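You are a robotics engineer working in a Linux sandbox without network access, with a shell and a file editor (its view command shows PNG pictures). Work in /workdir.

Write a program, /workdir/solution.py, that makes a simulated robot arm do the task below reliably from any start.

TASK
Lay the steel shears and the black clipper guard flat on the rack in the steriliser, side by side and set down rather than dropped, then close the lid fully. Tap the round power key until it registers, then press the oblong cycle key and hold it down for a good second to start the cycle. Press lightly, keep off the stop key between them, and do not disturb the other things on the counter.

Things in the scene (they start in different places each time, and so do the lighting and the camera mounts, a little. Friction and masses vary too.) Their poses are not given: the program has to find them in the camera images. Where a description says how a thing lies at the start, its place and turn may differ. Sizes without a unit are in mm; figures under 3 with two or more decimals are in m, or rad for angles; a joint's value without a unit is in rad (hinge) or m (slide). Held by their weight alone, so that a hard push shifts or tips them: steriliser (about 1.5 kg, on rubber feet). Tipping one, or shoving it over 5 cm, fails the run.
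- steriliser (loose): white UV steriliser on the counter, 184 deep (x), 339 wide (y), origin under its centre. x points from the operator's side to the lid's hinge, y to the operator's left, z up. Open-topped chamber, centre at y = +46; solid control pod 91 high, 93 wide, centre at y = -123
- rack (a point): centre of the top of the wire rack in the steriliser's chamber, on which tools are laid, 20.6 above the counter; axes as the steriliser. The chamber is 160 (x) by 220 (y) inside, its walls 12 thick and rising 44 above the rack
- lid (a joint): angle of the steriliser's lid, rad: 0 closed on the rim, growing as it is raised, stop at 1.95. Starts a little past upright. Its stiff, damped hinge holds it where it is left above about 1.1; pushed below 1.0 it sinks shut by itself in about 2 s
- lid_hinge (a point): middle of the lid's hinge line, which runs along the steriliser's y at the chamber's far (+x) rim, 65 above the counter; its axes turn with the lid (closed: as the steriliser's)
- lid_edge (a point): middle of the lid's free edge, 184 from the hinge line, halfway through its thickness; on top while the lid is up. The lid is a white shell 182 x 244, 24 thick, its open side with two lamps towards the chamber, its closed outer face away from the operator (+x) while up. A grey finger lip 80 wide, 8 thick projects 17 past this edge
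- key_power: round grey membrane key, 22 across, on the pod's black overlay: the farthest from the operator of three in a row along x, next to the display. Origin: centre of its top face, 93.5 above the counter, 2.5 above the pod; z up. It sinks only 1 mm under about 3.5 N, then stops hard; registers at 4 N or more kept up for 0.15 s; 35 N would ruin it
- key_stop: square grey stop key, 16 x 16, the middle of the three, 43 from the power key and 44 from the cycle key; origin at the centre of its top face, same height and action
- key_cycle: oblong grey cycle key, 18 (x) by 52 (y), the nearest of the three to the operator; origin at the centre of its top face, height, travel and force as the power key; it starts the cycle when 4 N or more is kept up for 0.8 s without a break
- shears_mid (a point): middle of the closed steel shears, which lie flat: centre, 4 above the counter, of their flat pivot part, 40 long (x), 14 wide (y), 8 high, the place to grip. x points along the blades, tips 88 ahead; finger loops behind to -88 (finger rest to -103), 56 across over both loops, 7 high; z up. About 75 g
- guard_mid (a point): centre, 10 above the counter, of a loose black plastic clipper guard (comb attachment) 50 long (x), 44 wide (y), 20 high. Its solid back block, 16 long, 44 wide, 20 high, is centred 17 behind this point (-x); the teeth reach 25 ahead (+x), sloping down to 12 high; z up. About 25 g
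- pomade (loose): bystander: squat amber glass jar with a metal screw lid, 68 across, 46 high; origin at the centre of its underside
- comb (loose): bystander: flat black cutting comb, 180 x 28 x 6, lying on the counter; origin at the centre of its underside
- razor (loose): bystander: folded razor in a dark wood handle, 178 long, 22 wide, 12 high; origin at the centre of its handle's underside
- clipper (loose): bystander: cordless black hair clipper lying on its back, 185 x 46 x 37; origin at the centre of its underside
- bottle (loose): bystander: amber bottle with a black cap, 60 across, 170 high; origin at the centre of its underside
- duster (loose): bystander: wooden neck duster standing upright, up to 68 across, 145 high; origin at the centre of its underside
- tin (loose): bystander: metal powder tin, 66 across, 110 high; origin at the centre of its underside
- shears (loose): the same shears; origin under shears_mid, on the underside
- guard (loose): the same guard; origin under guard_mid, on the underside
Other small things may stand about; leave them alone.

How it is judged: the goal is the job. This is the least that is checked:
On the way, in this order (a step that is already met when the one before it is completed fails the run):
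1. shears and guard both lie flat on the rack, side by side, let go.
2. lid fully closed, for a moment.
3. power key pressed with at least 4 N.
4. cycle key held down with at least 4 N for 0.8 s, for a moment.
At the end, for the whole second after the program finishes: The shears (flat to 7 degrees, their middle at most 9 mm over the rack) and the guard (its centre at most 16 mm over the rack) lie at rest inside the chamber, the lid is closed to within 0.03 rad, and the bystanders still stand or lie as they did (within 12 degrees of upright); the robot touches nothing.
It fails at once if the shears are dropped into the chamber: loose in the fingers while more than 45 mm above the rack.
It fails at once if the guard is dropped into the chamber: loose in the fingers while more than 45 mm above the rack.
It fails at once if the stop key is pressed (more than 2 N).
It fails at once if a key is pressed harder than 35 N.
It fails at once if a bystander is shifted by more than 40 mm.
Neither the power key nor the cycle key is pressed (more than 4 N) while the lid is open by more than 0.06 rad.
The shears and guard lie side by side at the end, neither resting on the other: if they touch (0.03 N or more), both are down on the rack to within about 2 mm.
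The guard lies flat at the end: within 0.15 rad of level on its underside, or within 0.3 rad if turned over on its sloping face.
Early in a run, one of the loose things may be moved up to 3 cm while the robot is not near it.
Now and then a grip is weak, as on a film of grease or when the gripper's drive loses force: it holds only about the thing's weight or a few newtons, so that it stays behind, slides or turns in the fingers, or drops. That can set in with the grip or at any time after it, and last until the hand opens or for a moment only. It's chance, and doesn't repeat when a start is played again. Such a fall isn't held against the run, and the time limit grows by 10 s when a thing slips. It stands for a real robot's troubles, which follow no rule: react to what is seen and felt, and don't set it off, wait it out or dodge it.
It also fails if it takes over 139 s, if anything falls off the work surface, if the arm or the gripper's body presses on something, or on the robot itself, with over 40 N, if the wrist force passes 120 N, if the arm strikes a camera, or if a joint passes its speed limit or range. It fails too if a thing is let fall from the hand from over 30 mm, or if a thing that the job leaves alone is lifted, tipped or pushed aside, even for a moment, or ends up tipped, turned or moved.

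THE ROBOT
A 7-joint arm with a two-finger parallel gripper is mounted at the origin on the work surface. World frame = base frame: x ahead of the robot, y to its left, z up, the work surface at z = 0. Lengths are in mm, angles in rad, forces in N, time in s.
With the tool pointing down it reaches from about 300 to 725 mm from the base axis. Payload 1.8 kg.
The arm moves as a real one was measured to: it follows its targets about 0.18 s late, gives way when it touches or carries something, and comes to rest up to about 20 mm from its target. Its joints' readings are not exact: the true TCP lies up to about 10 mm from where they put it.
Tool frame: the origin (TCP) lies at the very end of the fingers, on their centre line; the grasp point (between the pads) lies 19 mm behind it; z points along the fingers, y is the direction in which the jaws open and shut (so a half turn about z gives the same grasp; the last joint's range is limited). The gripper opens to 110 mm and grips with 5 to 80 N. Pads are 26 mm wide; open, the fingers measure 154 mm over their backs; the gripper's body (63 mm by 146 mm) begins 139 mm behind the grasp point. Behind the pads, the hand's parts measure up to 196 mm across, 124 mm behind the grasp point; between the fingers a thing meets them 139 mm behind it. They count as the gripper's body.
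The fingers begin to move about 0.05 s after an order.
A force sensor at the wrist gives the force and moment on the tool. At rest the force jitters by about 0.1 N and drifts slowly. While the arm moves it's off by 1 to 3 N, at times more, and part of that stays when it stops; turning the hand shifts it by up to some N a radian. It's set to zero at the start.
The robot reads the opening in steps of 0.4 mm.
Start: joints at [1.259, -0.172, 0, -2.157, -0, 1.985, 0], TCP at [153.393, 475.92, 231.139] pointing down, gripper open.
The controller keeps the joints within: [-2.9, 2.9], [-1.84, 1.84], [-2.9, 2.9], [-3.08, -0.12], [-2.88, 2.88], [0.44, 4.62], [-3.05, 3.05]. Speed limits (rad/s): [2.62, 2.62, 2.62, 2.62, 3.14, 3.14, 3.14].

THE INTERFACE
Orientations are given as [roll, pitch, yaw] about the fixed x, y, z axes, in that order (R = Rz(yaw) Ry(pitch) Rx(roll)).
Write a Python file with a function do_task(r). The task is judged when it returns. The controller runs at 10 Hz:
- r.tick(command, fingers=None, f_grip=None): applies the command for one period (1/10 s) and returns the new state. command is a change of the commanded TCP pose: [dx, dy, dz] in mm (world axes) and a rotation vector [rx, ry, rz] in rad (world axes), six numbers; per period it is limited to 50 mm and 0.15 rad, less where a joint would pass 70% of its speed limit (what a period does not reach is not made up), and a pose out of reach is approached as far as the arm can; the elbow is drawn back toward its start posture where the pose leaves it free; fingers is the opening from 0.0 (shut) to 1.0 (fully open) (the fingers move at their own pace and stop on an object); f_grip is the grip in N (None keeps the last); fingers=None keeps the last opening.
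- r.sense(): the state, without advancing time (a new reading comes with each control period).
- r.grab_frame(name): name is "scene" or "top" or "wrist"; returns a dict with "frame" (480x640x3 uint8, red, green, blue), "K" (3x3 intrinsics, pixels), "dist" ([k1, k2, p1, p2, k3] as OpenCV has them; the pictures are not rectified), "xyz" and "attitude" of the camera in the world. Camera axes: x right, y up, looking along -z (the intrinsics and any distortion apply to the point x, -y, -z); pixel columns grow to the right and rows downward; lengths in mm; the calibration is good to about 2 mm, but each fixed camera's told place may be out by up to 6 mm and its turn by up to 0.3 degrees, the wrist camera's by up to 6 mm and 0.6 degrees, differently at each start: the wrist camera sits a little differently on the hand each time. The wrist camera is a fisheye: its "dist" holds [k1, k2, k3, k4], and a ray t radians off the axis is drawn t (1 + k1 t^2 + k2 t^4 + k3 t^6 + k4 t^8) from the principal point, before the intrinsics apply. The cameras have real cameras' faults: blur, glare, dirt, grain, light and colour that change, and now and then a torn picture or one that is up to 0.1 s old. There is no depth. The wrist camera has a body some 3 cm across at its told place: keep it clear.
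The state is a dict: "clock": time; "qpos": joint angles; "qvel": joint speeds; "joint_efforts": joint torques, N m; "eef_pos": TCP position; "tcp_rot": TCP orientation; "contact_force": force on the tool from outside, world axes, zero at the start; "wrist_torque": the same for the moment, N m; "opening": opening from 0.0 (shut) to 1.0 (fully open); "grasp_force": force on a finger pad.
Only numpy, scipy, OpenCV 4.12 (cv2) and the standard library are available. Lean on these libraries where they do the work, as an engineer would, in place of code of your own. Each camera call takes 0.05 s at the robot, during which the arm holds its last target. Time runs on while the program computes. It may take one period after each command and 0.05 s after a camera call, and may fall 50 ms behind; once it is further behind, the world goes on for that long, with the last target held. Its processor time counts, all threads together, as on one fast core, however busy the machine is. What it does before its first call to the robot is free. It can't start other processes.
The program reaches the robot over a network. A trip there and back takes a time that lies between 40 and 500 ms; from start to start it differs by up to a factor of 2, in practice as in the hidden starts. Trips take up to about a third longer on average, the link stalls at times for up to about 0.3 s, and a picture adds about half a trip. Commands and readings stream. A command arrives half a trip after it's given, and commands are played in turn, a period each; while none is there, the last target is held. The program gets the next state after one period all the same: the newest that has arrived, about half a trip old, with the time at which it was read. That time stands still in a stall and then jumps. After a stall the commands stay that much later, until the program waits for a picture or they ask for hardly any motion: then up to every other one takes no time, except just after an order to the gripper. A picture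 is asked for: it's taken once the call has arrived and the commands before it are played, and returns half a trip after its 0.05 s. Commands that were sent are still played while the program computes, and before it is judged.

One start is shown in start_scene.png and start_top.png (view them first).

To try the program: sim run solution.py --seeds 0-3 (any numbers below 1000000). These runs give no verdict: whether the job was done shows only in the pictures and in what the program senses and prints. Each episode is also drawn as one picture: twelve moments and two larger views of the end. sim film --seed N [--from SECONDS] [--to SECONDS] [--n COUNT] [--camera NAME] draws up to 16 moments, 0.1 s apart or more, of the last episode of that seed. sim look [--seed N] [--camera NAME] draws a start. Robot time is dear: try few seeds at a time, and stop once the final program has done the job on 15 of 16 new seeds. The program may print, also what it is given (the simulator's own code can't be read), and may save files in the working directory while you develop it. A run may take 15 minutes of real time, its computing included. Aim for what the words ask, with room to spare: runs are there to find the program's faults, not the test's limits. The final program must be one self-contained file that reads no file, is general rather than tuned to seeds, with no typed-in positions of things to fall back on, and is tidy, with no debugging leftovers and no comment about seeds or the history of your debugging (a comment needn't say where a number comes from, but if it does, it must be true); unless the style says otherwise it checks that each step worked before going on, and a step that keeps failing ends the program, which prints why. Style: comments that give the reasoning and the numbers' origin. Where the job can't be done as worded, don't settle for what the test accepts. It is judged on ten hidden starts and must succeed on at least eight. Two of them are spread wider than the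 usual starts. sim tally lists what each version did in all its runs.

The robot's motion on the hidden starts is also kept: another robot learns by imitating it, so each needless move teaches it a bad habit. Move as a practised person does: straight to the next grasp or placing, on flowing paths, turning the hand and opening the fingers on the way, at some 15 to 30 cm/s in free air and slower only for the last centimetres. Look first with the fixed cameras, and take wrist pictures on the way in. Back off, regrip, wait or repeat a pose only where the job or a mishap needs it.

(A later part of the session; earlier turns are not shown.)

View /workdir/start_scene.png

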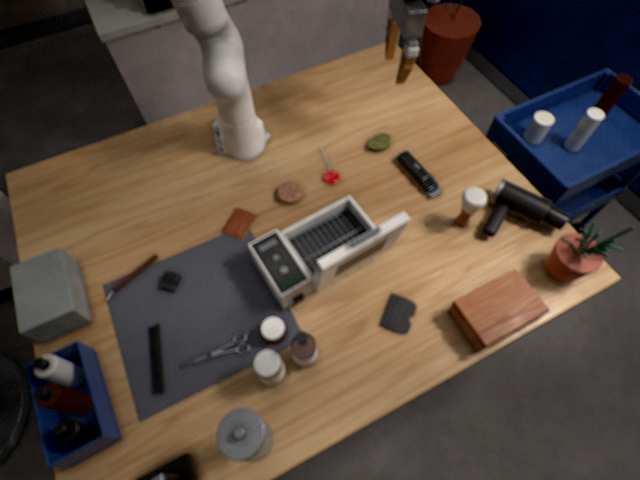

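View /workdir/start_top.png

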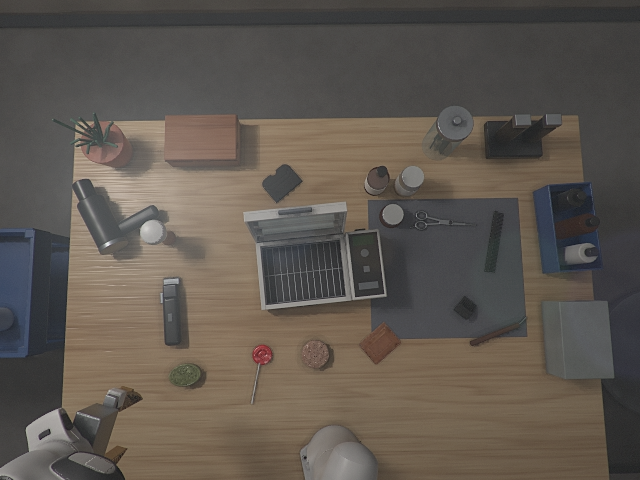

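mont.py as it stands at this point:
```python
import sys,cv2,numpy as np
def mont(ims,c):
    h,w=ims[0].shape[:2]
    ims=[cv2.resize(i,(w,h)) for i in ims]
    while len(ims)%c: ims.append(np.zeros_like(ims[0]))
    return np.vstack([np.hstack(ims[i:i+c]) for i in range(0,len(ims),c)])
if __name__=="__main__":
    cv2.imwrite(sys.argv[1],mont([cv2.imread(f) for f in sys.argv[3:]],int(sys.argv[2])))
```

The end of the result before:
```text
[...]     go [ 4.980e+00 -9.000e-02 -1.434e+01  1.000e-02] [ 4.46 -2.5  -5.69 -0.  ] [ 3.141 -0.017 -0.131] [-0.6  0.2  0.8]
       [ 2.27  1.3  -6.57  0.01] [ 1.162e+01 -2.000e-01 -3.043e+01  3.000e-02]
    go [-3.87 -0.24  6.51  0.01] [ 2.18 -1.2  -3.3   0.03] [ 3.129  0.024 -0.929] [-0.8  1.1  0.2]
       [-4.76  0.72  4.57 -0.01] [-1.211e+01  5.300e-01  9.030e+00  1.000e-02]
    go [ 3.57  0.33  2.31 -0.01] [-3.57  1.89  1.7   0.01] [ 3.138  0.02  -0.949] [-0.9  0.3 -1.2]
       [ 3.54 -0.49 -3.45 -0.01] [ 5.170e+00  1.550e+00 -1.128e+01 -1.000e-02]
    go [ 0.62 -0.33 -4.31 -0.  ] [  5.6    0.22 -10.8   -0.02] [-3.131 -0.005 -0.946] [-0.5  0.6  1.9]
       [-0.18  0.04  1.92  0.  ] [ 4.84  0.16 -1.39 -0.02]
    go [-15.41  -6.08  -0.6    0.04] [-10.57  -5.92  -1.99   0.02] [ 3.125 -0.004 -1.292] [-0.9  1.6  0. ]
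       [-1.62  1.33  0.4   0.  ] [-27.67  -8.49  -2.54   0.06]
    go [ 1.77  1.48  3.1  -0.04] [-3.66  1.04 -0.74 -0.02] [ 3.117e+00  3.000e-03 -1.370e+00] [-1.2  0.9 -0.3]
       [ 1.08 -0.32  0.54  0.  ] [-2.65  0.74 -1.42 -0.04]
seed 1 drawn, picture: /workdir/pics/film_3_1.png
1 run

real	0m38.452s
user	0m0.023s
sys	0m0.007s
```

```bash
cd /workdir; python3 - <<'E'
import pickle,cv2,numpy as np
from mont import mont
np.set_printoptions(suppress=True,linewidth=200,precision=3)
L,P=pickle.load(open("d/p2.pkl","rb"))
cv2.imwrite("m.jpg",mont([cv2.resize(f["frame"][120:360,180:500,::-1],None,fx=2,fy=2,interpolation=cv2.INTER_CUBIC) for n,f,s in P[2:]],3))
for c,s in L[:125]: print("%.2f"%s["clock"],c.round(2),(s["eef_pos"]-c[:3]).round(1),s["tcp_rot"],s["contact_force"].round(1))
E
```

View /workdir/m.jpg

View /workdir/pics/film_3_1.png

```text
1.12 [154.2  474.69 231.23   1.26] [-0.8  1.3 -1.3] [3.142 0.002 1.259] [ 0.1  0.1 -0. ]
1.27 [156.53 471.13 231.51   1.25] [-3.1  4.9 -1.6] [-3.142  0.002  1.259] [-0.1 -0.1  0.3]
1.35 [160.3  465.39 231.95   1.24] [-6.9 10.6 -2. ] [3.142 0.002 1.259] [ 0.  -0.1 -0. ]
1.45 [165.38 457.65 232.54   1.22] [-12.   18.3  -2.6] [3.142 0.002 1.259] [ 0.   0.1 -0.1]
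1.61 [171.66 448.07 233.28   1.2 ] [-18.2  27.9  -3.3] [-3.142  0.002  1.259] [-0.1 -0.1 -0.1]
1.65 [179.04 436.82 234.14   1.18] [-25.6  39.2  -4.2] [-3.142  0.002  1.259] [0.  0.1 0.1]
1.69 [187.41 424.07 235.12   1.15] [-34.   51.9  -5.2] [-3.142  0.002  1.259] [-0.1  0.  -0. ]
1.79 [196.65 409.98 236.2    1.13] [-43.2  66.   -6.3] [-3.142  0.002  1.259] [-0.5  0.3  0.1]
1.98 [206.66 394.72 237.37   1.1 ] [-48.6  78.1  -8.8] [-3.141  0.005  1.248] [-0.6  0.7  0.2]
2.08 [217.33 378.46 238.62   1.06] [-54.2  90.  -11.1] [-3.14   0.007  1.235] [ 0.4  1.1 -0.2]
2.21 [228.54 361.36 239.93   1.03] [-57.7  98.8 -12.6] [-3.138  0.009  1.215] [ 0.3  1.4 -0.5]
2.26 [240.2  343.6  241.3    0.99] [-65.8 112.3 -13.7] [-3.136  0.008  1.204] [ 0.5  1.2 -0.1]
2.33 [252.18 325.33 242.7    0.95] [-71.8 123.2 -14.4] [-3.135  0.007  1.187] [-0.2  0.5  0.2]
2.52 [264.38 306.73 244.13   0.92] [-65.8 118.8 -13. ] [-3.133  0.002  1.138] [-0.4  0.7  1.1]
2.61 [276.7  287.96 245.57   0.88] [-68.1 123.6 -13. ] [-3.133  0.001  1.11 ] [-0.3  0.7  1. ]
2.71 [289.01 269.19 247.01   0.84] [-69.1 125.6 -12.8] [-3.134  0.001  1.078] [ 0.  -0.9  0.4]
2.77 [301.21 250.59 248.44   0.8 ] [-73.5 132.5 -13.1] [-3.134  0.001  1.055] [-0.6  0.3  1. ]
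2.91 [313.19 232.32 249.84   0.77] [-69.5 126.4 -12.3] [-3.135  0.002  1.006] [-0.4 -0.2 -0.1]
3.01 [324.85 214.56 251.2    0.73] [-68.8 125.3 -12. ] [-3.135  0.001  0.967] [-1.   0.3 -0.2]
3.10 [336.06 197.46 252.52   0.7 ] [-68.6 124.7 -11.9] [-3.136  0.001  0.929] [-0.2 -0.1 -0.2]
3.21 [346.73 181.2  253.77   0.66] [-65.8 120.  -11.3] [-3.137  0.     0.883] [ 0.8 -0.2 -1.7]
3.31 [356.74 165.94 254.94   0.63] [-63.5 115.9 -10.9] [-3.137 -0.001  0.84 ] [-0.5  0.8 -0.3]
3.37 [365.99 151.85 256.02   0.6 ] [-65.6 118.8 -11.1] [-3.138 -0.001  0.816] [-1.  -0.3 -0.7]
3.48 [374.35 139.1  257.     0.58] [-59.9 109.5 -10.3] [-3.137 -0.003  0.771] [ 0.2  0.  -0.4]
3.58 [381.73 127.85 257.86   0.56] [-55.5 102.3  -9.7] [-3.137 -0.004  0.735] [-0.6 -0.4 -1.2]
3.64 [388.02 118.27 258.6    0.54] [-55.1 101.4  -9.7] [-3.137 -0.005  0.714] [ 0.6 -0.2 -1.2]
3.74 [393.1  110.53 259.19   0.52] [-49.4  91.7  -9.6] [-3.136 -0.007  0.68 ] [0.7 0.  0.2]
3.91 [396.86 104.79 259.63   0.51] [-38.2  70.1 -10.5] [-3.135 -0.007  0.627] [-1.2 -0.1 -0.5]
4.00 [399.2  101.23 259.91   0.5 ] [-34.   59.9 -11.1] [-3.133 -0.007  0.601] [-0.5  0.1 -0.8]
4.07 [400.  100.  260.    0.5] [-30.3  51.9 -10.8] [-3.133 -0.008  0.583] [ 0.1  0.4 -0. ]
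4.17 [400.57  98.72 259.72   0.5 ] [-24.5  41.   -9.1] [-3.131 -0.011  0.559] [-0.4 -0.2 -0.2]
4.27 [402.25  94.98 258.89   0.49] [-20.3  34.2  -6.2] [-3.13  -0.016  0.538] [ 0.3 -0.6  0.2]
4.40 [404.95  88.95 257.55   0.48] [-16.2  28.4  -2.7] [-3.132 -0.019  0.515] [-0.5 -0.1  1. ]
4.50 [408.61  80.8  255.74   0.47] [-15.7  29.6  -0.3] [-3.133 -0.019  0.503] [-0.2  0.1  0.7]
4.61 [413.14  70.67 253.49   0.45] [-16.9  34.    1.9] [-3.135 -0.018  0.494] [ 0.1 -0.4  0.3]
4.71 [418.48  58.75 250.85   0.43] [-20.3  42.5   4.2] [-3.137 -0.016  0.49 ] [ 0.1 -0.9 -0.1]
4.81 [424.56  45.2  247.84   0.41] [-25.3  53.6   6.8] [-3.141 -0.013  0.487] [-0.4  0.2  0.2]
4.83 [431.3   30.16 244.5    0.39] [-31.9  68.   10. ] [ 3.141 -0.013  0.486] [-0.4  0.3  0.2]
4.93 [438.62  13.82 240.88   0.36] [-38.2  80.7  13. ] [ 3.138 -0.01   0.481] [-0.8  0.4  0.1]
4.99 [446.45  -3.66 237.     0.33] [-45.3  95.   16.4] [ 3.136 -0.009  0.477] [-0.9  0.3  0.5]
5.09 [454.73 -22.13 232.9    0.3 ] [-51.7 106.   19.3] [ 3.135 -0.005  0.466] [-0.9  0.6  0.4]
5.30 [463.37 -41.42 228.62   0.27] [-55.1 102.7  20.1] [3.133 0.005 0.433] [-0.8 -0.2  0.3]
5.40 [472.31 -61.36 224.19   0.24] [-59.9 110.   22.4] [3.132 0.009 0.413] [-1.  -0.1 -0.4]
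5.52 [481.47 -81.79 219.66   0.2 ] [-62.1 114.1  23.7] [3.132 0.009 0.386] [-0.7  0.4  0.9]
5.58 [ 490.77 -102.55  215.05    0.17] [-66.9 124.5  26. ] [3.132 0.008 0.369] [-0.1  0.7 -0.2]
5.68 [ 500.14 -123.47  210.41    0.14] [-69.1 128.8  27. ] [3.133 0.008 0.342] [-0.5  0.5 -0.7]
5.81 [ 509.52 -144.4   205.77    0.1 ] [-69.  127.7  26.7] [3.135 0.007 0.306] [-1.1  0.  -0.3]
5.91 [ 518.82 -165.16  201.16    0.07] [-70.3 130.   27.3] [3.136 0.006 0.275] [-1.3  1.  -0.6]
6.01 [ 527.98 -185.59  196.63    0.03] [-71.1 131.4  27.8] [3.137 0.005 0.243] [-0.9  0.2  0.4]
6.11 [ 536.92 -205.53  192.2     0.  ] [-71.5 131.9  28. ] [3.139 0.005 0.21 ] [-0.8  1.2  0.1]
6.22 [ 545.56 -224.82  187.92   -0.03] [-70.7 129.7  27.7] [3.14  0.004 0.173] [-0.8  1.   1.2]
6.32 [ 553.84 -243.29  183.82   -0.06] [-70.1 128.1  27.4] [3.141 0.004 0.139] [-1.1  0.1 -0.6]
6.39 [ 561.67 -260.77  179.94   -0.09] [-71.2 130.5  28. ] [-3.141  0.004  0.113] [-0.9  0.8 -0.1]
6.50 [ 568.99 -277.11  176.32   -0.11] [-68.8 125.1  26.8] [-3.14   0.005  0.076] [-0.4 -0.5 -0.6]
6.60 [ 575.73 -292.14  172.98   -0.14] [-66.6 120.2  25.7] [-3.139  0.006  0.042] [-0.9  0.3 -0.6]
6.66 [ 581.81 -305.7   169.97   -0.16] [-67.5 122.3  26.2] [-3.139  0.006  0.022] [-1.1 -0.7 -0.3]
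6.76 [ 587.15 -317.62  167.33   -0.18] [-63.8 114.8  24.4] [-3.139  0.006 -0.01 ] [-0.4 -0.   0.6]
6.90 [ 591.68 -327.74  165.08   -0.2 ] [-55.6  98.   20.3] [ 3.141  0.005 -0.053] [-0.5 -0.6 -0.5]
7.00 [ 595.34 -335.9   163.27   -0.21] [-51.3  89.5  17.8] [ 3.138  0.003 -0.079] [-1.1 -0.  -0.3]
7.11 [ 598.04 -341.93  161.93   -0.22] [-44.9  77.8  15.1] [ 3.134 -0.002 -0.108] [-1.1  1.4  0.4]
7.21 [ 599.71 -345.66  161.1    -0.23] [-37.8  65.   12.6] [ 3.131 -0.008 -0.133] [-1.2  0.  -0.5]
7.31 [ 600.29 -346.95  160.82   -0.23] [-30.4  50.6   9.3] [ 3.127 -0.012 -0.155] [-1.1 -0.7  0.2]
7.38 [ 600.29 -346.95  160.82   -0.23] [-25.7  40.1   6.5] [ 3.126 -0.013 -0.17 ] [-1.3 -0.3  0.1]
7.48 [ 600.29 -346.95  160.82   -0.23] [-20.2  27.8   3.1] [ 3.126 -0.012 -0.185] [-0.5 -0.3  0.3]
7.61 [ 600.29 -346.95  160.82   -0.23] [-14.4  15.   -0.4] [ 3.125 -0.01  -0.199] [-0.9 -0.2 -0.5]
7.67 [ 600.29 -346.95  160.82   -0.23] [-11.7   9.5  -1.9] [ 3.125 -0.009 -0.204] [-0.5 -0.9 -0.1]
7.78 [ 600.29 -346.95  160.82   -0.23] [-8.3  2.9 -3.8] [ 3.125 -0.009 -0.209] [-0.7 -0.5  0.3]
7.88 [ 600.29 -346.95  160.82   -0.23] [-5.5 -1.1 -5.1] [ 3.127 -0.009 -0.211] [-0.6 -0.1 -0.3]
7.97 [ 595.33 -336.35  159.68   -0.21] [  1.8 -13.   -4.7] [ 3.13  -0.01  -0.211] [-0.5 -0.1  0.1]
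8.08 [ 589.91 -325.47  158.69   -0.2 ] [  9.1 -23.3  -3.9] [ 3.135 -0.012 -0.211] [-0.8  0.1  0.2]
8.20 [ 584.12 -314.72  157.73   -0.19] [ 16.5 -32.5  -2.6] [ 3.14  -0.014 -0.211] [-0.6  0.6 -0.2]
8.31 [ 578.   -304.27  156.71   -0.18] [ 23.8 -41.9  -1.5] [-3.139 -0.016 -0.211] [-1.   0.4  0.3]
8.41 [ 571.65 -294.04  155.68   -0.16] [ 30.6 -51.8  -0.7] [-3.137 -0.016 -0.212] [-0.8  0.2  0.1]
8.48 [ 565.21 -283.87  154.67   -0.15] [ 37.1 -62.    0.1] [-3.137 -0.016 -0.212] [-0.7 -0.1  0.1]
8.59 [ 558.75 -273.7   153.71   -0.14] [ 43.7 -71.1   0.4] [-3.138 -0.014 -0.207] [-1.  -0.4  0.2]
8.69 [ 552.26 -263.74  152.9    -0.12] [ 49.7 -76.3  -0.5] [-3.138 -0.008 -0.198] [-0.4 -0.9 -0.3]
8.80 [ 545.87 -254.74  152.42   -0.11] [ 52.  -74.6  -2.7] [-3.135  0.004 -0.185] [-0.  -0.6 -0.5]
8.88 [ 540.29 -247.88  152.47   -0.1 ] [ 52.8 -71.8  -3.9] [-3.131  0.012 -0.175] [-0.6 -0.5 -0.4]
8.97 [ 535.66 -242.94  152.76   -0.1 ] [ 52.2 -66.9  -4.5] [-3.128  0.015 -0.163] [-0.9 -0.4 -0.3]
9.08 [ 532.09 -239.97  153.11   -0.09] [ 48.9 -58.8  -4.8] [-3.126  0.016 -0.149] [-0.5 -0.4 -0.1]
9.93 [ 533.28 -241.84  150.07   -0.1 ] [ 0.6  1.8 -1.1] [-3.121  0.018 -0.083] [-0.6  0.4  0.1]
10.03 [ 536.48 -246.84  141.94   -0.1 ] [-2.9  7.   6.9] [-3.121  0.017 -0.083] [-0.7  0.1 -0. ]
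10.11 [ 541.1  -254.09  130.16   -0.11] [-7.6 14.2 18.4] [-3.121  0.017 -0.083] [-0.8  0.2  0.2]
10.21 [ 546.59 -262.69  116.2    -0.12] [-13.2  22.9  32.1] [-3.121  0.017 -0.083] [-0.6  0.1  0.1]
10.33 [ 552.36 -271.74  101.51   -0.13] [-19.   31.9  46.7] [-3.121  0.017 -0.083] [-0.6 -0.  -0.1]
10.38 [ 557.84 -280.33   87.55   -0.14] [-24.4  40.5  60.6] [-3.121  0.017 -0.083] [-0.4 -0.   0.1]
10.47 [ 562.47 -287.58   75.77   -0.15] [-28.7  47.5  72. ] [-3.122  0.015 -0.083] [-0.4  0.   0.2]
10.62 [ 565.67 -292.59   67.64   -0.15] [-30.6  50.2  76.6] [-3.124  0.01  -0.086] [-0.3  0.7  0.6]
10.72 [ 566.86 -294.46   64.6    -0.16] [-29.8  46.6  71.9] [-3.128  0.007 -0.093] [-1.1  0.2  1.5]
10.82 [ 566.86 -294.46   64.6    -0.16] [-28.2  38.9  58.6] [-3.132  0.006 -0.102] [-1.8  1.2  0.6]
10.92 [ 566.86 -294.46   64.6    -0.16] [-26.4  30.   42.3] [-3.136  0.009 -0.113] [-0.6  0.7  0.7]
11.01 [ 566.86 -294.46   64.6    -0.16] [-23.8  21.3  27.5] [-3.139  0.012 -0.122] [-1.4 -0.3 -0.4]
11.11 [ 566.86 -294.46   64.6    -0.16] [-20.1  12.5  13.1] [ 3.141  0.016 -0.13 ] [-1.  -0.3  0.1]
11.23 [ 566.86 -294.46   64.6    -0.16] [-15.8   4.5  -0.1] [ 3.138  0.02  -0.136] [-0.6  0.  -0.5]
11.31 [ 566.86 -294.46   64.6    -0.16] [-13.8   1.9  -4.6] [ 3.138  0.022 -0.138] [-0.7  0.3 -0.6]
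11.41 [ 570.25 -294.96   64.61   -0.16] [-15.1   1.1  -6.8] [ 3.138  0.022 -0.138] [-0.3 -0.1 -1. ]
11.55 [ 573.22 -295.18   65.04   -0.16] [-15.3   1.3  -5.8] [ 3.138  0.018 -0.137] [-0.7  0.1  0.5]
11.62 [ 575.62 -295.39   65.2    -0.16] [-16.5   1.6  -5.2] [ 3.138  0.016 -0.136] [-0.7 -0.   0. ]
11.72 [ 577.8  -295.63   65.2    -0.16] [-18.    2.   -4.8] [ 3.139  0.015 -0.136] [-0.8 -0.1  0.1]
11.83 [ 579.84 -295.9    65.13   -0.17] [-19.9   2.5  -4.8] [ 3.14   0.014 -0.137] [-0.8  0.1 -0. ]
11.93 [ 581.84 -296.22   65.06   -0.17] [-21.8   2.9  -4.8] [ 3.141  0.014 -0.137] [-0.8 -0.   0. ]
12.03 [ 583.84 -296.56   65.01   -0.17] [-23.1   3.4  -4.3] [-3.141  0.013 -0.138] [-0.6 -0.2 -0.3]
12.11 [ 585.7  -296.94   64.87   -0.17] [-23.2   3.9  -3.2] [-3.141  0.01  -0.14 ] [-0.9  0.  -0.4]
12.20 [ 587.2  -297.33   64.54   -0.17] [-21.8   4.2  -1.8] [-3.141  0.006 -0.141] [-0.8  0.5  0.2]
12.30 [ 588.11 -297.71   63.99   -0.17] [-19.3   4.6  -0.6] [-3.142  0.002 -0.143] [-0.5  0.3  0.5]
12.38 [ 588.36 -298.08   63.32   -0.17] [-17.3   4.8   0.1] [ 3.141  0.    -0.144] [-0.8 -0.1  0. ]
12.47 [ 588.13 -298.43   62.63   -0.17] [-14.3   4.9   0.4] [ 3.141 -0.002 -0.146] [-1.   0.1  0.2]
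13.47 [ 586.47 -298.2    58.82   -0.17] [-0.3  0.9 -0.1] [-3.14  -0.01  -0.156] [-0.9  0.1  0.1]
13.55 [ 582.49 -297.66   49.73   -0.17] [3.8 0.4 9.1] [-3.14  -0.01  -0.156] [-0.6  0.2  0.1]
13.64 [ 577.74 -297.01   38.89   -0.17] [ 8.6 -0.2 20. ] [-3.14  -0.01  -0.156] [-0.7  0.2  0. ]
13.75 [ 573.76 -296.46   29.8    -0.16] [12.6 -0.7 29.1] [-3.14  -0.01  -0.156] [-0.7  0.1  0.2]
13.85 [ 572.09 -296.24   25.98   -0.16] [14.3 -0.9 32.9] [-3.14  -0.01  -0.156] [-0.7  0.2  0. ]
13.97 [ 572.09 -296.24   25.98   -0.16] [14.  -0.9 32.2] [-3.14  -0.009 -0.156] [-0.4  0.1  0.7]
14.02 [ 572.09 -296.24   25.98   -0.16] [13.6 -0.8 31.4] [-3.139 -0.008 -0.156] [-0.5 -0.1  0.4]
14.12 [ 572.09 -296.24   25.98   -0.16] [11.5 -0.5 27.1] [-3.137 -0.002 -0.157] [ 0.1 -0.2  0.7]
14.26 [ 572.09 -296.24   25.98   -0.16] [ 5.4  0.5 15. ] [-3.133  0.009 -0.16 ] [-0.9 -0.6  1.2]
14.34 [ 572.09 -296.24   25.98   -0.16] [2.1 0.9 6.5] [-3.132  0.012 -0.162] [-1.2  0.1  0.2]
14.44 [ 572.09 -296.24   25.98   -0.16] [-1.   1.4 -1.2] [-3.131  0.016 -0.164] [-1.2  0.4 -1.4]
14.54 [ 571.87 -296.28   25.43   -0.16] [-2.1  2.  -3.8] [-3.13   0.018 -0.164] [-0.8  0.3 -0.5]
14.65 [ 571.91 -296.41   25.51   -0.15] [-1.8  2.3 -4. ] [-3.13   0.017 -0.163] [-0.6 -0.1  0. ]
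14.75 [ 571.89 -296.58   25.61   -0.15] [-1.5  2.6 -4.1] [-3.13   0.016 -0.162] [-0.5  0.   0. ]
14.87 [ 571.8  -296.78   25.7    -0.15] [-1.3  2.9 -4.2] [-3.13   0.016 -0.162] [-0.8  0.1  0. ]
14.97 [ 571.69 -297.     25.79   -0.14] [-1.1  3.1 -4.3] [-3.13   0.016 -0.161] [-0.6  0.1  0.2]
15.06 [ 571.58 -297.21   25.89   -0.14] [-1.1  3.2 -4.4] [-3.13   0.016 -0.161] [-0.5  0.2 -0. ]
15.16 [ 571.48 -297.41   25.98   -0.14] [-1.   3.3 -4.5] [-3.13   0.016 -0.16 ] [-0.7  0.1  0.1]
```

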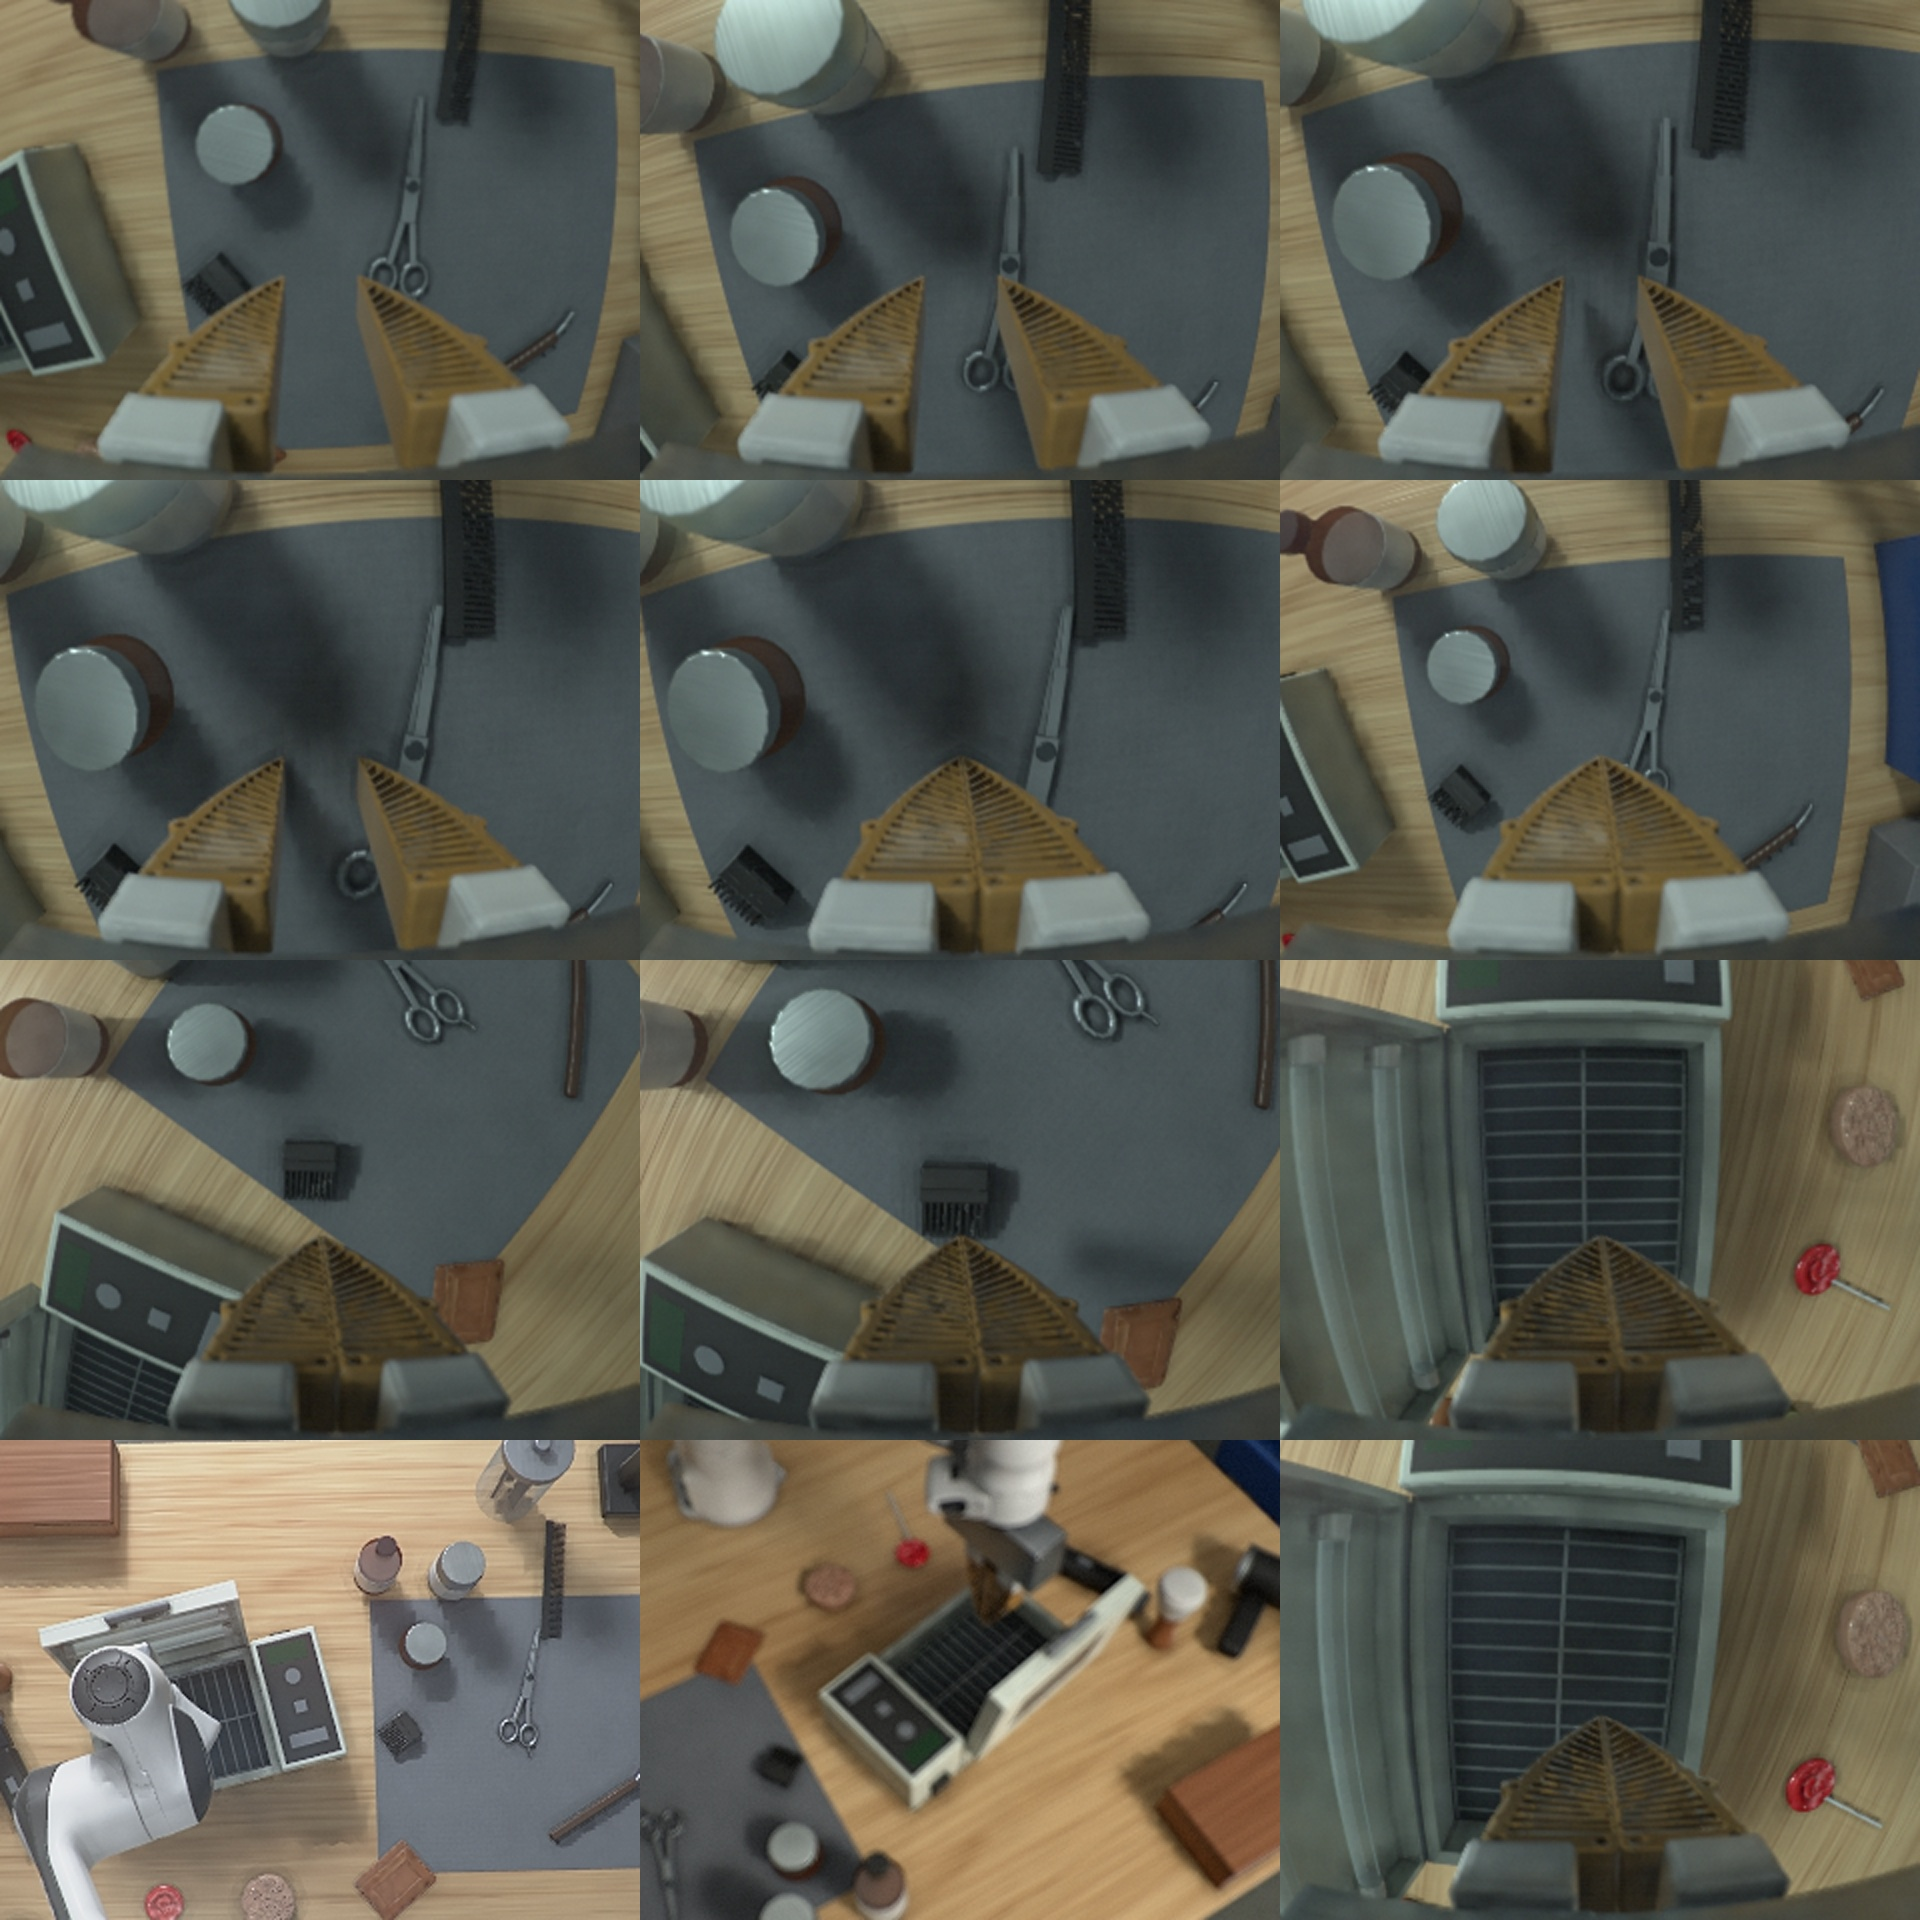

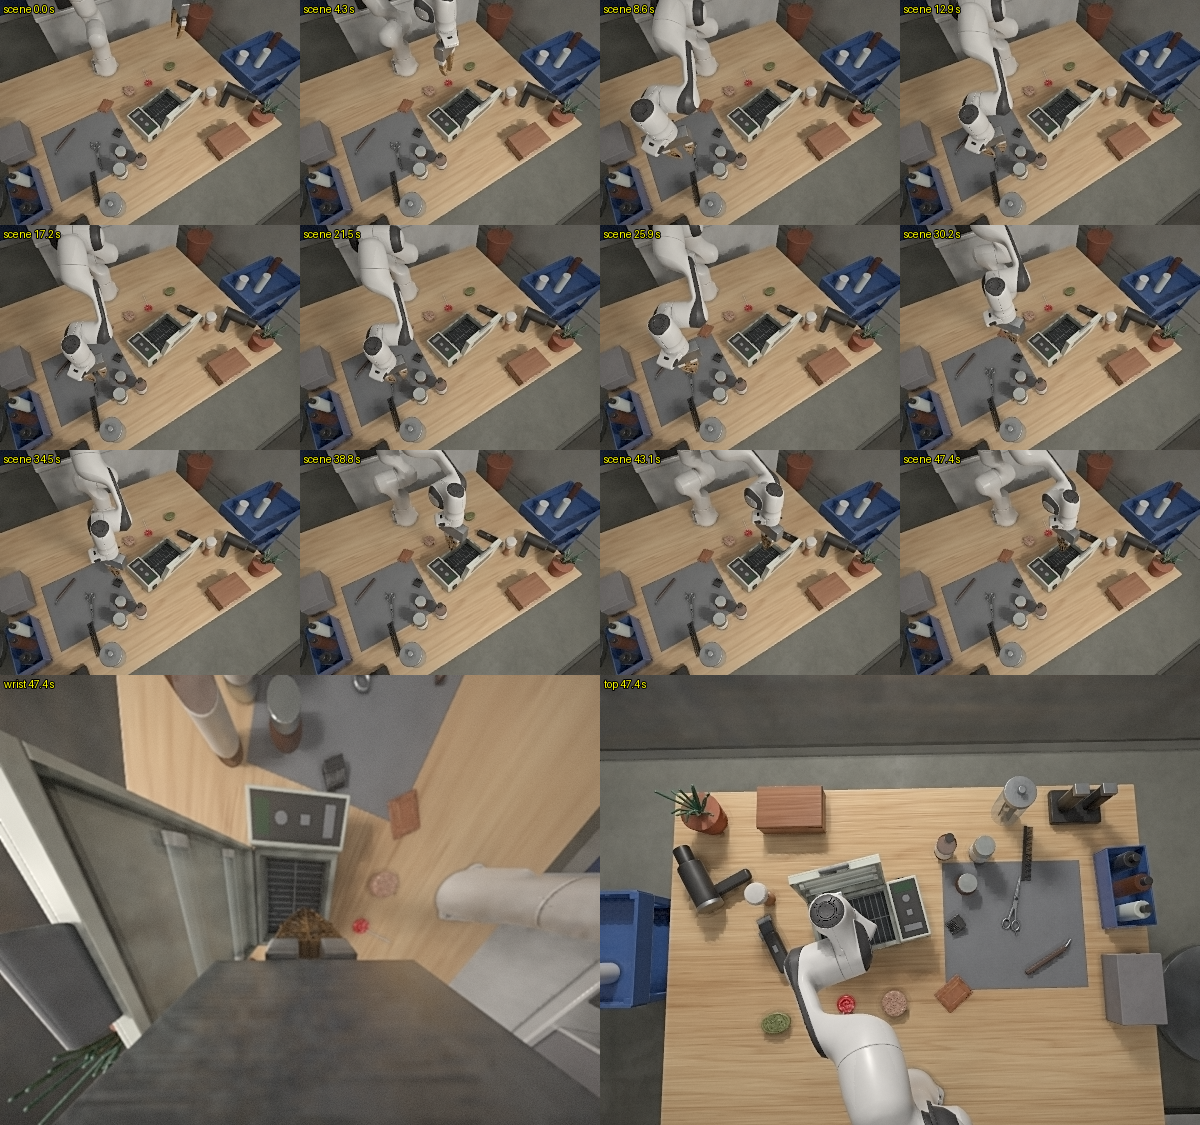

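```bash
cd /workdir; cat > kin.py <<'E'
import numpy as np
from scipy.spatial.transform import Rotation as Rot
DH=[(0,333,0),(0,0,-1),(0,316,1),(82.5,0,1),(-82.5,384,-1),(0,0,1),(88,0,1)]
def fk(q,L=107+230.):
    T=np.eye(4);Z=[];O=[]
    for (a,d,s),t in zip(DH,q):
        c=1-abs(s);ct,st=np.cos(t),np.sin(t)
        T=T@np.array([[ct,-st,0,a],[st*c,ct*c,-s,-d*s],[st*s,ct*s,c,d*c],[0,0,0,1]])
        Z.append(T[:3,2]);O.append(T[:3,3])
    Z=np.array(Z);O=np.array(O);p=T[:3,3]+L*T[:3,2]
    return p,T[:3,:3],np.vstack([np.cross(Z,p-O).T,Z.T]),Z,O
E
python3 - <<'E'
import pickle
from kin import *
np.set_printoptions(suppress=True,linewidth=200,precision=3)
L,P=pickle.load(open("d/p2.pkl","rb"))
for c,s in L[::14]:
    p,R,*_=fk(s["qpos"]);print(R.T@(s["eef_pos"]-p),Rot.from_matrix(R.T@Rot.from_euler("xyz",s["tcp_rot"]).as_matrix()).as_rotvec(),s["qpos"],s["joint_efforts"])
E
which gcc cc
```

```text
[ 0.  -0.  11.3] [0. 0. 0.] [ 1.259 -0.169  0.    -2.156  0.     1.985  0.   ] [  0.022 -27.384  -0.173  25.257   0.744   2.661  -0.059]
[ 0.  -0.  11.3] [ 0. -0. -0.] [ 1.172 -0.29  -0.07  -2.272 -0.013  1.982  0.   ] [ -0.986 -24.968  -0.635  24.796   0.057   1.763   0.18 ]
[-0.  -0.  11.3] [ 0. -0. -0.] [ 0.732 -0.524 -0.278 -2.418 -0.137  1.913 -0.066] [ -0.296 -14.974   3.344  27.027   0.14    2.124  -0.467]
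[ 0.  -0.  11.3] [ 0.  0. -0.] [ 0.442 -0.456 -0.276 -2.368 -0.14   1.917 -0.172] [ -0.972 -15.572   2.026  26.714   1.397   3.539  -0.466]
[ 0.  -0.  11.3] [0. 0. 0.] [ 0.033  0.05  -0.408 -2.005  0.022  2.044 -0.375] [ -0.466 -32.301  -0.88   26.51    1.383   3.282  -0.449]
[ 0.  -0.  11.3] [0. 0. 0.] [-0.305  0.48  -0.274 -1.51   0.141  1.985 -0.394] [ -0.563 -48.445  -3.047  26.719   0.149   1.867   0.456]
[ 0.  -0.  11.3] [0. 0. 0.] [-0.327  0.172 -0.107 -1.954  0.037  2.101 -0.369] [  0.293 -40.343   0.128  24.06   -0.019   3.467   0.409]
[-0.  -0.  11.3] [0. 0. 0.] [-0.397  0.406 -0.091 -1.857  0.037  2.249 -0.367] [ -0.643 -45.585  -0.154  24.761   0.879   3.167   0.464]
[ 0.  -0.  11.3] [0. 0. 0.] [-0.423  0.46  -0.054 -1.781  0.037  2.249 -0.338] [ -0.697 -45.749   0.297  23.649   0.154   2.395   0.384]
[ 0.  -0.  11.3] [0. 0. 0.] [-0.447  0.495 -0.035 -1.823  0.029  2.299 -0.338] [ -0.533 -48.134   0.66   22.936  -0.11    3.456  -0.212]
[ 0.  -0.  11.3] [0. 0. 0.] [-0.459  0.495 -0.023 -1.824  0.019  2.301 -0.351] [ -0.51  -46.792   0.873  22.264  -0.125   3.441  -0.438]
[-0.  -0.  11.3] [0. 0. 0.] [-0.462  0.512 -0.02  -1.829  0.017  2.323 -0.351] [ -0.536 -46.092   0.938  21.584  -0.126   3.454  -0.39 ]
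[ 0.  -0.  11.3] [0. 0. 0.] [-0.464  0.52  -0.017 -1.835  0.015  2.343 -0.351] [ -0.759 -43.517   0.782  20.166  -0.112   3.347  -0.351]
[ 0.  -0.  11.3] [0. 0. 0.] [-0.469  0.521 -0.016 -1.835  0.009  2.351 -0.351] [  0.294 -44.174   1.656  20.364   0.137   2.993  -0.38 ]
[ 0.  -0.  11.3] [0. 0. 0.] [-0.469  0.458 -0.01  -1.822  0.009  2.286 -0.351] [  0.037 -50.351   1.022  25.348   0.224   1.897  -0.162]
[ 0.  -0.  11.3] [0. 0. 0.] [-0.469  0.327 -0.008 -1.772  0.009  2.111 -0.351] [ -0.173 -46.863   0.597  26.509   0.395   1.865   0.095]
[ 0.  -0.  11.3] [0. 0. 0.] [-0.443  0.229 -0.006 -1.839  0.009  2.056 -0.109] [  1.726 -44.483   1.749  24.299   0.49    3.263   0.472]
[-0.  -0.  11.3] [ 0. -0. -0.] [-0.333 -0.07   0.055 -2.237  0.009  2.143  0.66 ] [  0.58  -31.385  -0.654  23.722   0.633   3.338   0.449]
[-0.  -0.  11.3] [ 0. -0.  0.] [-0.317 -0.037  0.045 -2.245  0.009  2.195  0.668] [  0.851 -28.273  -0.799  22.018   0.376   3.329   0.348]
[-0.  -0.  11.3] [ 0. -0.  0.] [-0.307  0.088  0.032 -2.302  0.009  2.369  0.668] [  0.896 -34.673  -0.464  22.097   0.071   3.3     0.085]
[-0.  -0.  11.3] [ 0. -0. -0.] [-0.302  0.003  0.026 -2.306  0.009  2.314  0.668] [  0.885 -34.057  -0.65   25.175   0.052   1.805  -0.473]
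[-0.  -0.  11.3] [ 0. -0. -0.] [-0.298 -0.082  0.023 -2.272  0.009  2.204  0.661] [  0.911 -29.705  -0.808  24.399   0.127   1.827  -0.461]
[-0.  -0.  11.3] [ 0. -0. -0.] [-0.221 -0.085  0.078 -2.297  0.009  2.204  0.845] [  1.124 -31.2     0.733  23.41    1.155   2.637   0.472]
[-0.  -0.  11.3] [ 0. -0. -0.] [ 0.069 -0.049  0.264 -2.287  0.012  2.223  1.617] [ -0.089 -28.758  -1.542  25.056   0.741   3.433   0.417]
[-0.   0.  11.3] [-0. -0.  0.] [ 0.19   0.049  0.144 -2.174  0.004  2.223  1.709] [  0.744 -33.171  -0.474  25.404   0.238   2.531   0.458]
[-0.   0.  11.3] [-0. -0.  0.] [ 0.225  0.066  0.107 -2.257 -0.002  2.299  1.702] [  0.756 -33.888  -0.471  22.923   0.205   3.476  -0.454]
which: no gcc in (/usr/local/sbin:/usr/local/bin:/usr/sbin:/usr/bin:/sbin:/bin)
which: no cc in (/usr/local/sbin:/usr/local/bin:/usr/sbin:/usr/bin:/sbin:/bin)
```

```bash
cd /workdir; sed -i 's/L=107+230./L=348.3/' kin.py; cat > fit.py <<'E'
import pickle,sys
from kin import *
np.set_printoptions(suppress=True,linewidth=200,precision=3)
Q0=np.array([1.259,-.172,0,-2.157,0,1.985,0])
def mass(q):
    p,R,J,Z,O=fk(q);M=np.diag([.3,.3,.3,.3,.12,.12,.12])
    for i,c,m in [(1,(O[1]+O[2])/2,3),(2,O[3],3.2),(3,.8*O[3]+.2*O[4],3.6),(4,.3*O[3]+.7*O[4],1.5),(5,O[6],1.7),(6,p-220*R[:,2],1.9)]:
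        Jv=np.zeros((3,7));Jv[:,:i+1]=np.cross(Z[:i+1],c-O[:i+1]).T/1e3;M=M+m*Jv.T@Jv
    return M
def ik(q,c,R=None,g=.1):
    Rd=Rot.from_euler("xyz",[np.pi,0,c[3]]).as_matrix() if R is None else R
    for i in range(3):
        p,R,J,*_=fk(q);Ji=np.linalg.pinv(J)
        q=q+Ji@np.r_[c[:3]-p,Rot.from_matrix(Rd@R.T).as_rotvec()]+(i==0)*g*(np.eye(7)-Ji@J)@(Q0-q)
    return q
if __name__=="__main__":
  L,P=pickle.load(open("d/p2.pkl","rb"))
  t=np.array([s["clock"] for c,s in L]);Q=np.array([s["qpos"] for c,s in L])
  for g in (.02,.04,.06,.08,.1,.15,.2):
    q=Q0;D=[]
    for c,s in L:q=ik(q,c,g=g);D.append(q)
    D=np.array(D);print(g,np.std(D[:-6]-Q[6:],0))
  pc=[s["clock"] for n,f,s in P];print(pc)
  seg=np.searchsorted(pc,t-1e-6)
  for k in np.unique(seg):
    x=t[seg==k];o=x-.1*np.arange(len(x));print(k,len(x),o.max()-pc[k-1],np.median(o)-pc[k-1])
E
python3 fit.py
```

```text
0.02 [0.186 0.058 0.179 0.035 0.178 0.031 0.122]
0.04 [0.202 0.053 0.191 0.035 0.168 0.029 0.117]
0.06 [0.21  0.052 0.198 0.035 0.165 0.029 0.115]
0.08 [0.214 0.051 0.202 0.035 0.164 0.028 0.115]
0.1 [0.217 0.05  0.205 0.035 0.163 0.028 0.114]
0.15 [0.221 0.049 0.21  0.034 0.162 0.027 0.114]
0.2 [0.224 0.049 0.212 0.034 0.162 0.027 0.114]
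[0.4417, 1.05, 9.8417, 13.3333, 16.3917, 21.225, 23.3417, 27.1, 30.8667, 34.1583, 41.3167, 42.0917, 42.8167, 45.8833]
2 80 0.1667000000000003 0.1416999999999995
3 27 0.10830000000000162 0.07499999999999929
4 23 0.14170000000000016 0.11670000000000158
5 41 0.10829999999999984 0.08330000000000126
6 15 0.10000000000000142 0.07499999999999929
7 29 0.22500000000000142 0.1999999999999993
8 31 0.13329999999999842 0.10829999999999629
9 25 0.15830000000000055 0.14159999999999684
10 64 0.13340000000000884 0.11670000000000158
13 23 0.17500000000000426 0.14160000000000394
```

```bash
cd /workdir; sed -i 's/@(Q0-q)/[:,2]*(-q[2])/; s/(.02,.04,.06,.08,.1,.15,.2)/(.05,.08,.1,.12,.15,.2,.3)/' fit.py; python3 fit.py | head -7
```

```text
0.05 [0.054 0.031 0.062 0.034 0.032 0.027 0.028]
0.08 [0.018 0.029 0.02  0.034 0.012 0.026 0.022]
0.1 [0.03  0.029 0.029 0.034 0.012 0.026 0.024]
0.12 [0.045 0.029 0.044 0.034 0.016 0.026 0.026]
0.15 [0.063 0.029 0.062 0.034 0.021 0.026 0.029]
0.2 [0.083 0.029 0.082 0.034 0.028 0.025 0.033]
0.3 [0.105 0.03  0.103 0.034 0.036 0.025 0.038]
```

```bash
cd /workdir; cat > fit2.py <<'E'
from fit import *
from scipy.optimize import least_squares
L,P=pickle.load(open("d/p2.pkl","rb"))
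t=np.array([s["clock"] for c,s in L]);Q=np.array([s["qpos"] for c,s in L])
q=Q0;D=[]
for c,s in L:q=ik(q,c,g=.087);D.append(q)
D=np.array([Q0]+D)
pc=[s["clock"] for n,f,s in P];seg=np.searchsorted(pc,t-1e-6)
S=[];dt=.02
for k in np.unique(seg):
    if k in(6,7):continue
    i=np.where(seg==k)[0]
    if k==5:i=i[:21]
    tt=np.arange(t[i[0]],t[i[-1]]+dt,dt);qq=np.array([np.interp(tt,t[i],Q[i,j]) for j in range(7)]).T
    J=np.array([fk(x)[2] for x in qq]);J[:,:3]/=1e3
    S.append((i,tt,qq,J,np.array([mass(x) for x in qq]),np.median(t[i]-.1*np.arange(len(i)))))
def sim(X):
    B=len(X);out=[]
    kx,kr,dx,dr,kq,dq,ms=np.exp(X[:,:7]).T;f=np.exp(X[:,7:14]);b=X[:,14:21]
    Kx=np.c_[kx,kx,kx,kr,kr,kr];Dx=np.c_[dx,dx,dx,dr,dr,dr]
    for n,(i,tt,qq,J,M,t0) in enumerate(S):
        q=np.tile(qq[0],(B,1));v=0*q;E=[]
        tc=t0+.1*np.arange(len(i)+1)
        qd=np.stack([np.interp(tt[:,None]-X[:,21+n],tc,D[i[0]:i[-1]+2,j]) for j in range(7)],-1)
        for k in range(len(tt)):
            K=(J[k].T*Kx[:,None])@J[k]+kq[:,None,None]*np.diag([40,30,50,25,35,25,10])
            C=(J[k].T*Dx[:,None])@J[k]+dq[:,None,None]*np.diag([4,6,5,5,3,2,1])
            E.append((q-qq[k])@J[k].T*[1e3,1e3,1e3,200,200,100])
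            Mm=ms[:,None,None]*M[k]/dt
            rhs=(Mm@v[...,None]+K@(qd[k]-q)[...,None])+b[...,None]
            w=np.abs(v)+.004
            for it in range(5):
                v=np.linalg.solve(Mm+C+dt*K+np.eye(7)*(f/w)[:,None],rhs)[...,0];w=np.hypot(v,.0005)
            q=q+dt*v
        out.append(np.array(E)[::5].transpose(1,0,2))
    return np.concatenate(out,1)
x0=np.r_[np.log([400,15,37,2,1,1,1]),np.log([.8,1,.8,1.2,.6,.7,.45]),np.zeros(7),np.full(len(S),.3)]
W=np.r_[10,np.full(13,2),np.full(7,3),np.full(len(S),1)]
def res(X):return np.c_[sim(X).reshape(len(X),-1),(X-x0)*W]
def jac(x):
    R=res(np.vstack([x,x+np.eye(len(x))*5e-3]));return (R[1:]-R[0]).T/5e-3
r=least_squares(lambda x:res(x[None])[0],x0,jac,loss="soft_l1",max_nfev=25,x_scale=np.r_[np.ones(21),np.full(len(S),.1)])
print(np.exp(r.x[:14]),r.x[14:]);e=sim(r.x[None])[0];print(e.std(0),np.median(abs(e),0));np.save("d/arm.npy",r.x)
print(e[np.cumsum([len(s[1][::5]) for s in S])-1])
E
time python3 fit2.py
```

```text
[299.053   5.24   22.278   0.539   2.313   2.148   1.176   0.435   0.938   0.466   1.829   1.671   2.294   0.548] [ 0.34   1.358 -0.289 -0.754 -0.339  0.1   -0.083  0.432  0.379  0.361  0.227  0.424  0.348  0.443  0.363]
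[1.714 1.897 1.776 0.384 0.512 0.496] [0.784 0.583 1.262 0.231 0.257 0.23 ]
[[-6.538  7.595  1.359 -0.041  1.683  0.763]
 [ 2.06   0.555  0.206 -0.01   0.423  0.134]
 [ 0.507 -0.783  2.458  0.231 -0.369 -0.388]
 [ 0.048 -0.546 -0.176  0.233 -0.073  0.245]
 [ 0.636  1.203  2.117  0.033 -0.186 -0.011]
 [ 0.622 -1.185  2.723 -0.653  0.004 -0.141]
 [ 4.837  2.147  0.096  0.426 -0.603 -1.085]
 [ 2.257  0.066  1.122  0.349 -0.41   0.371]]

real	0m7.025s
user	0m12.570s
sys	0m0.048s
```

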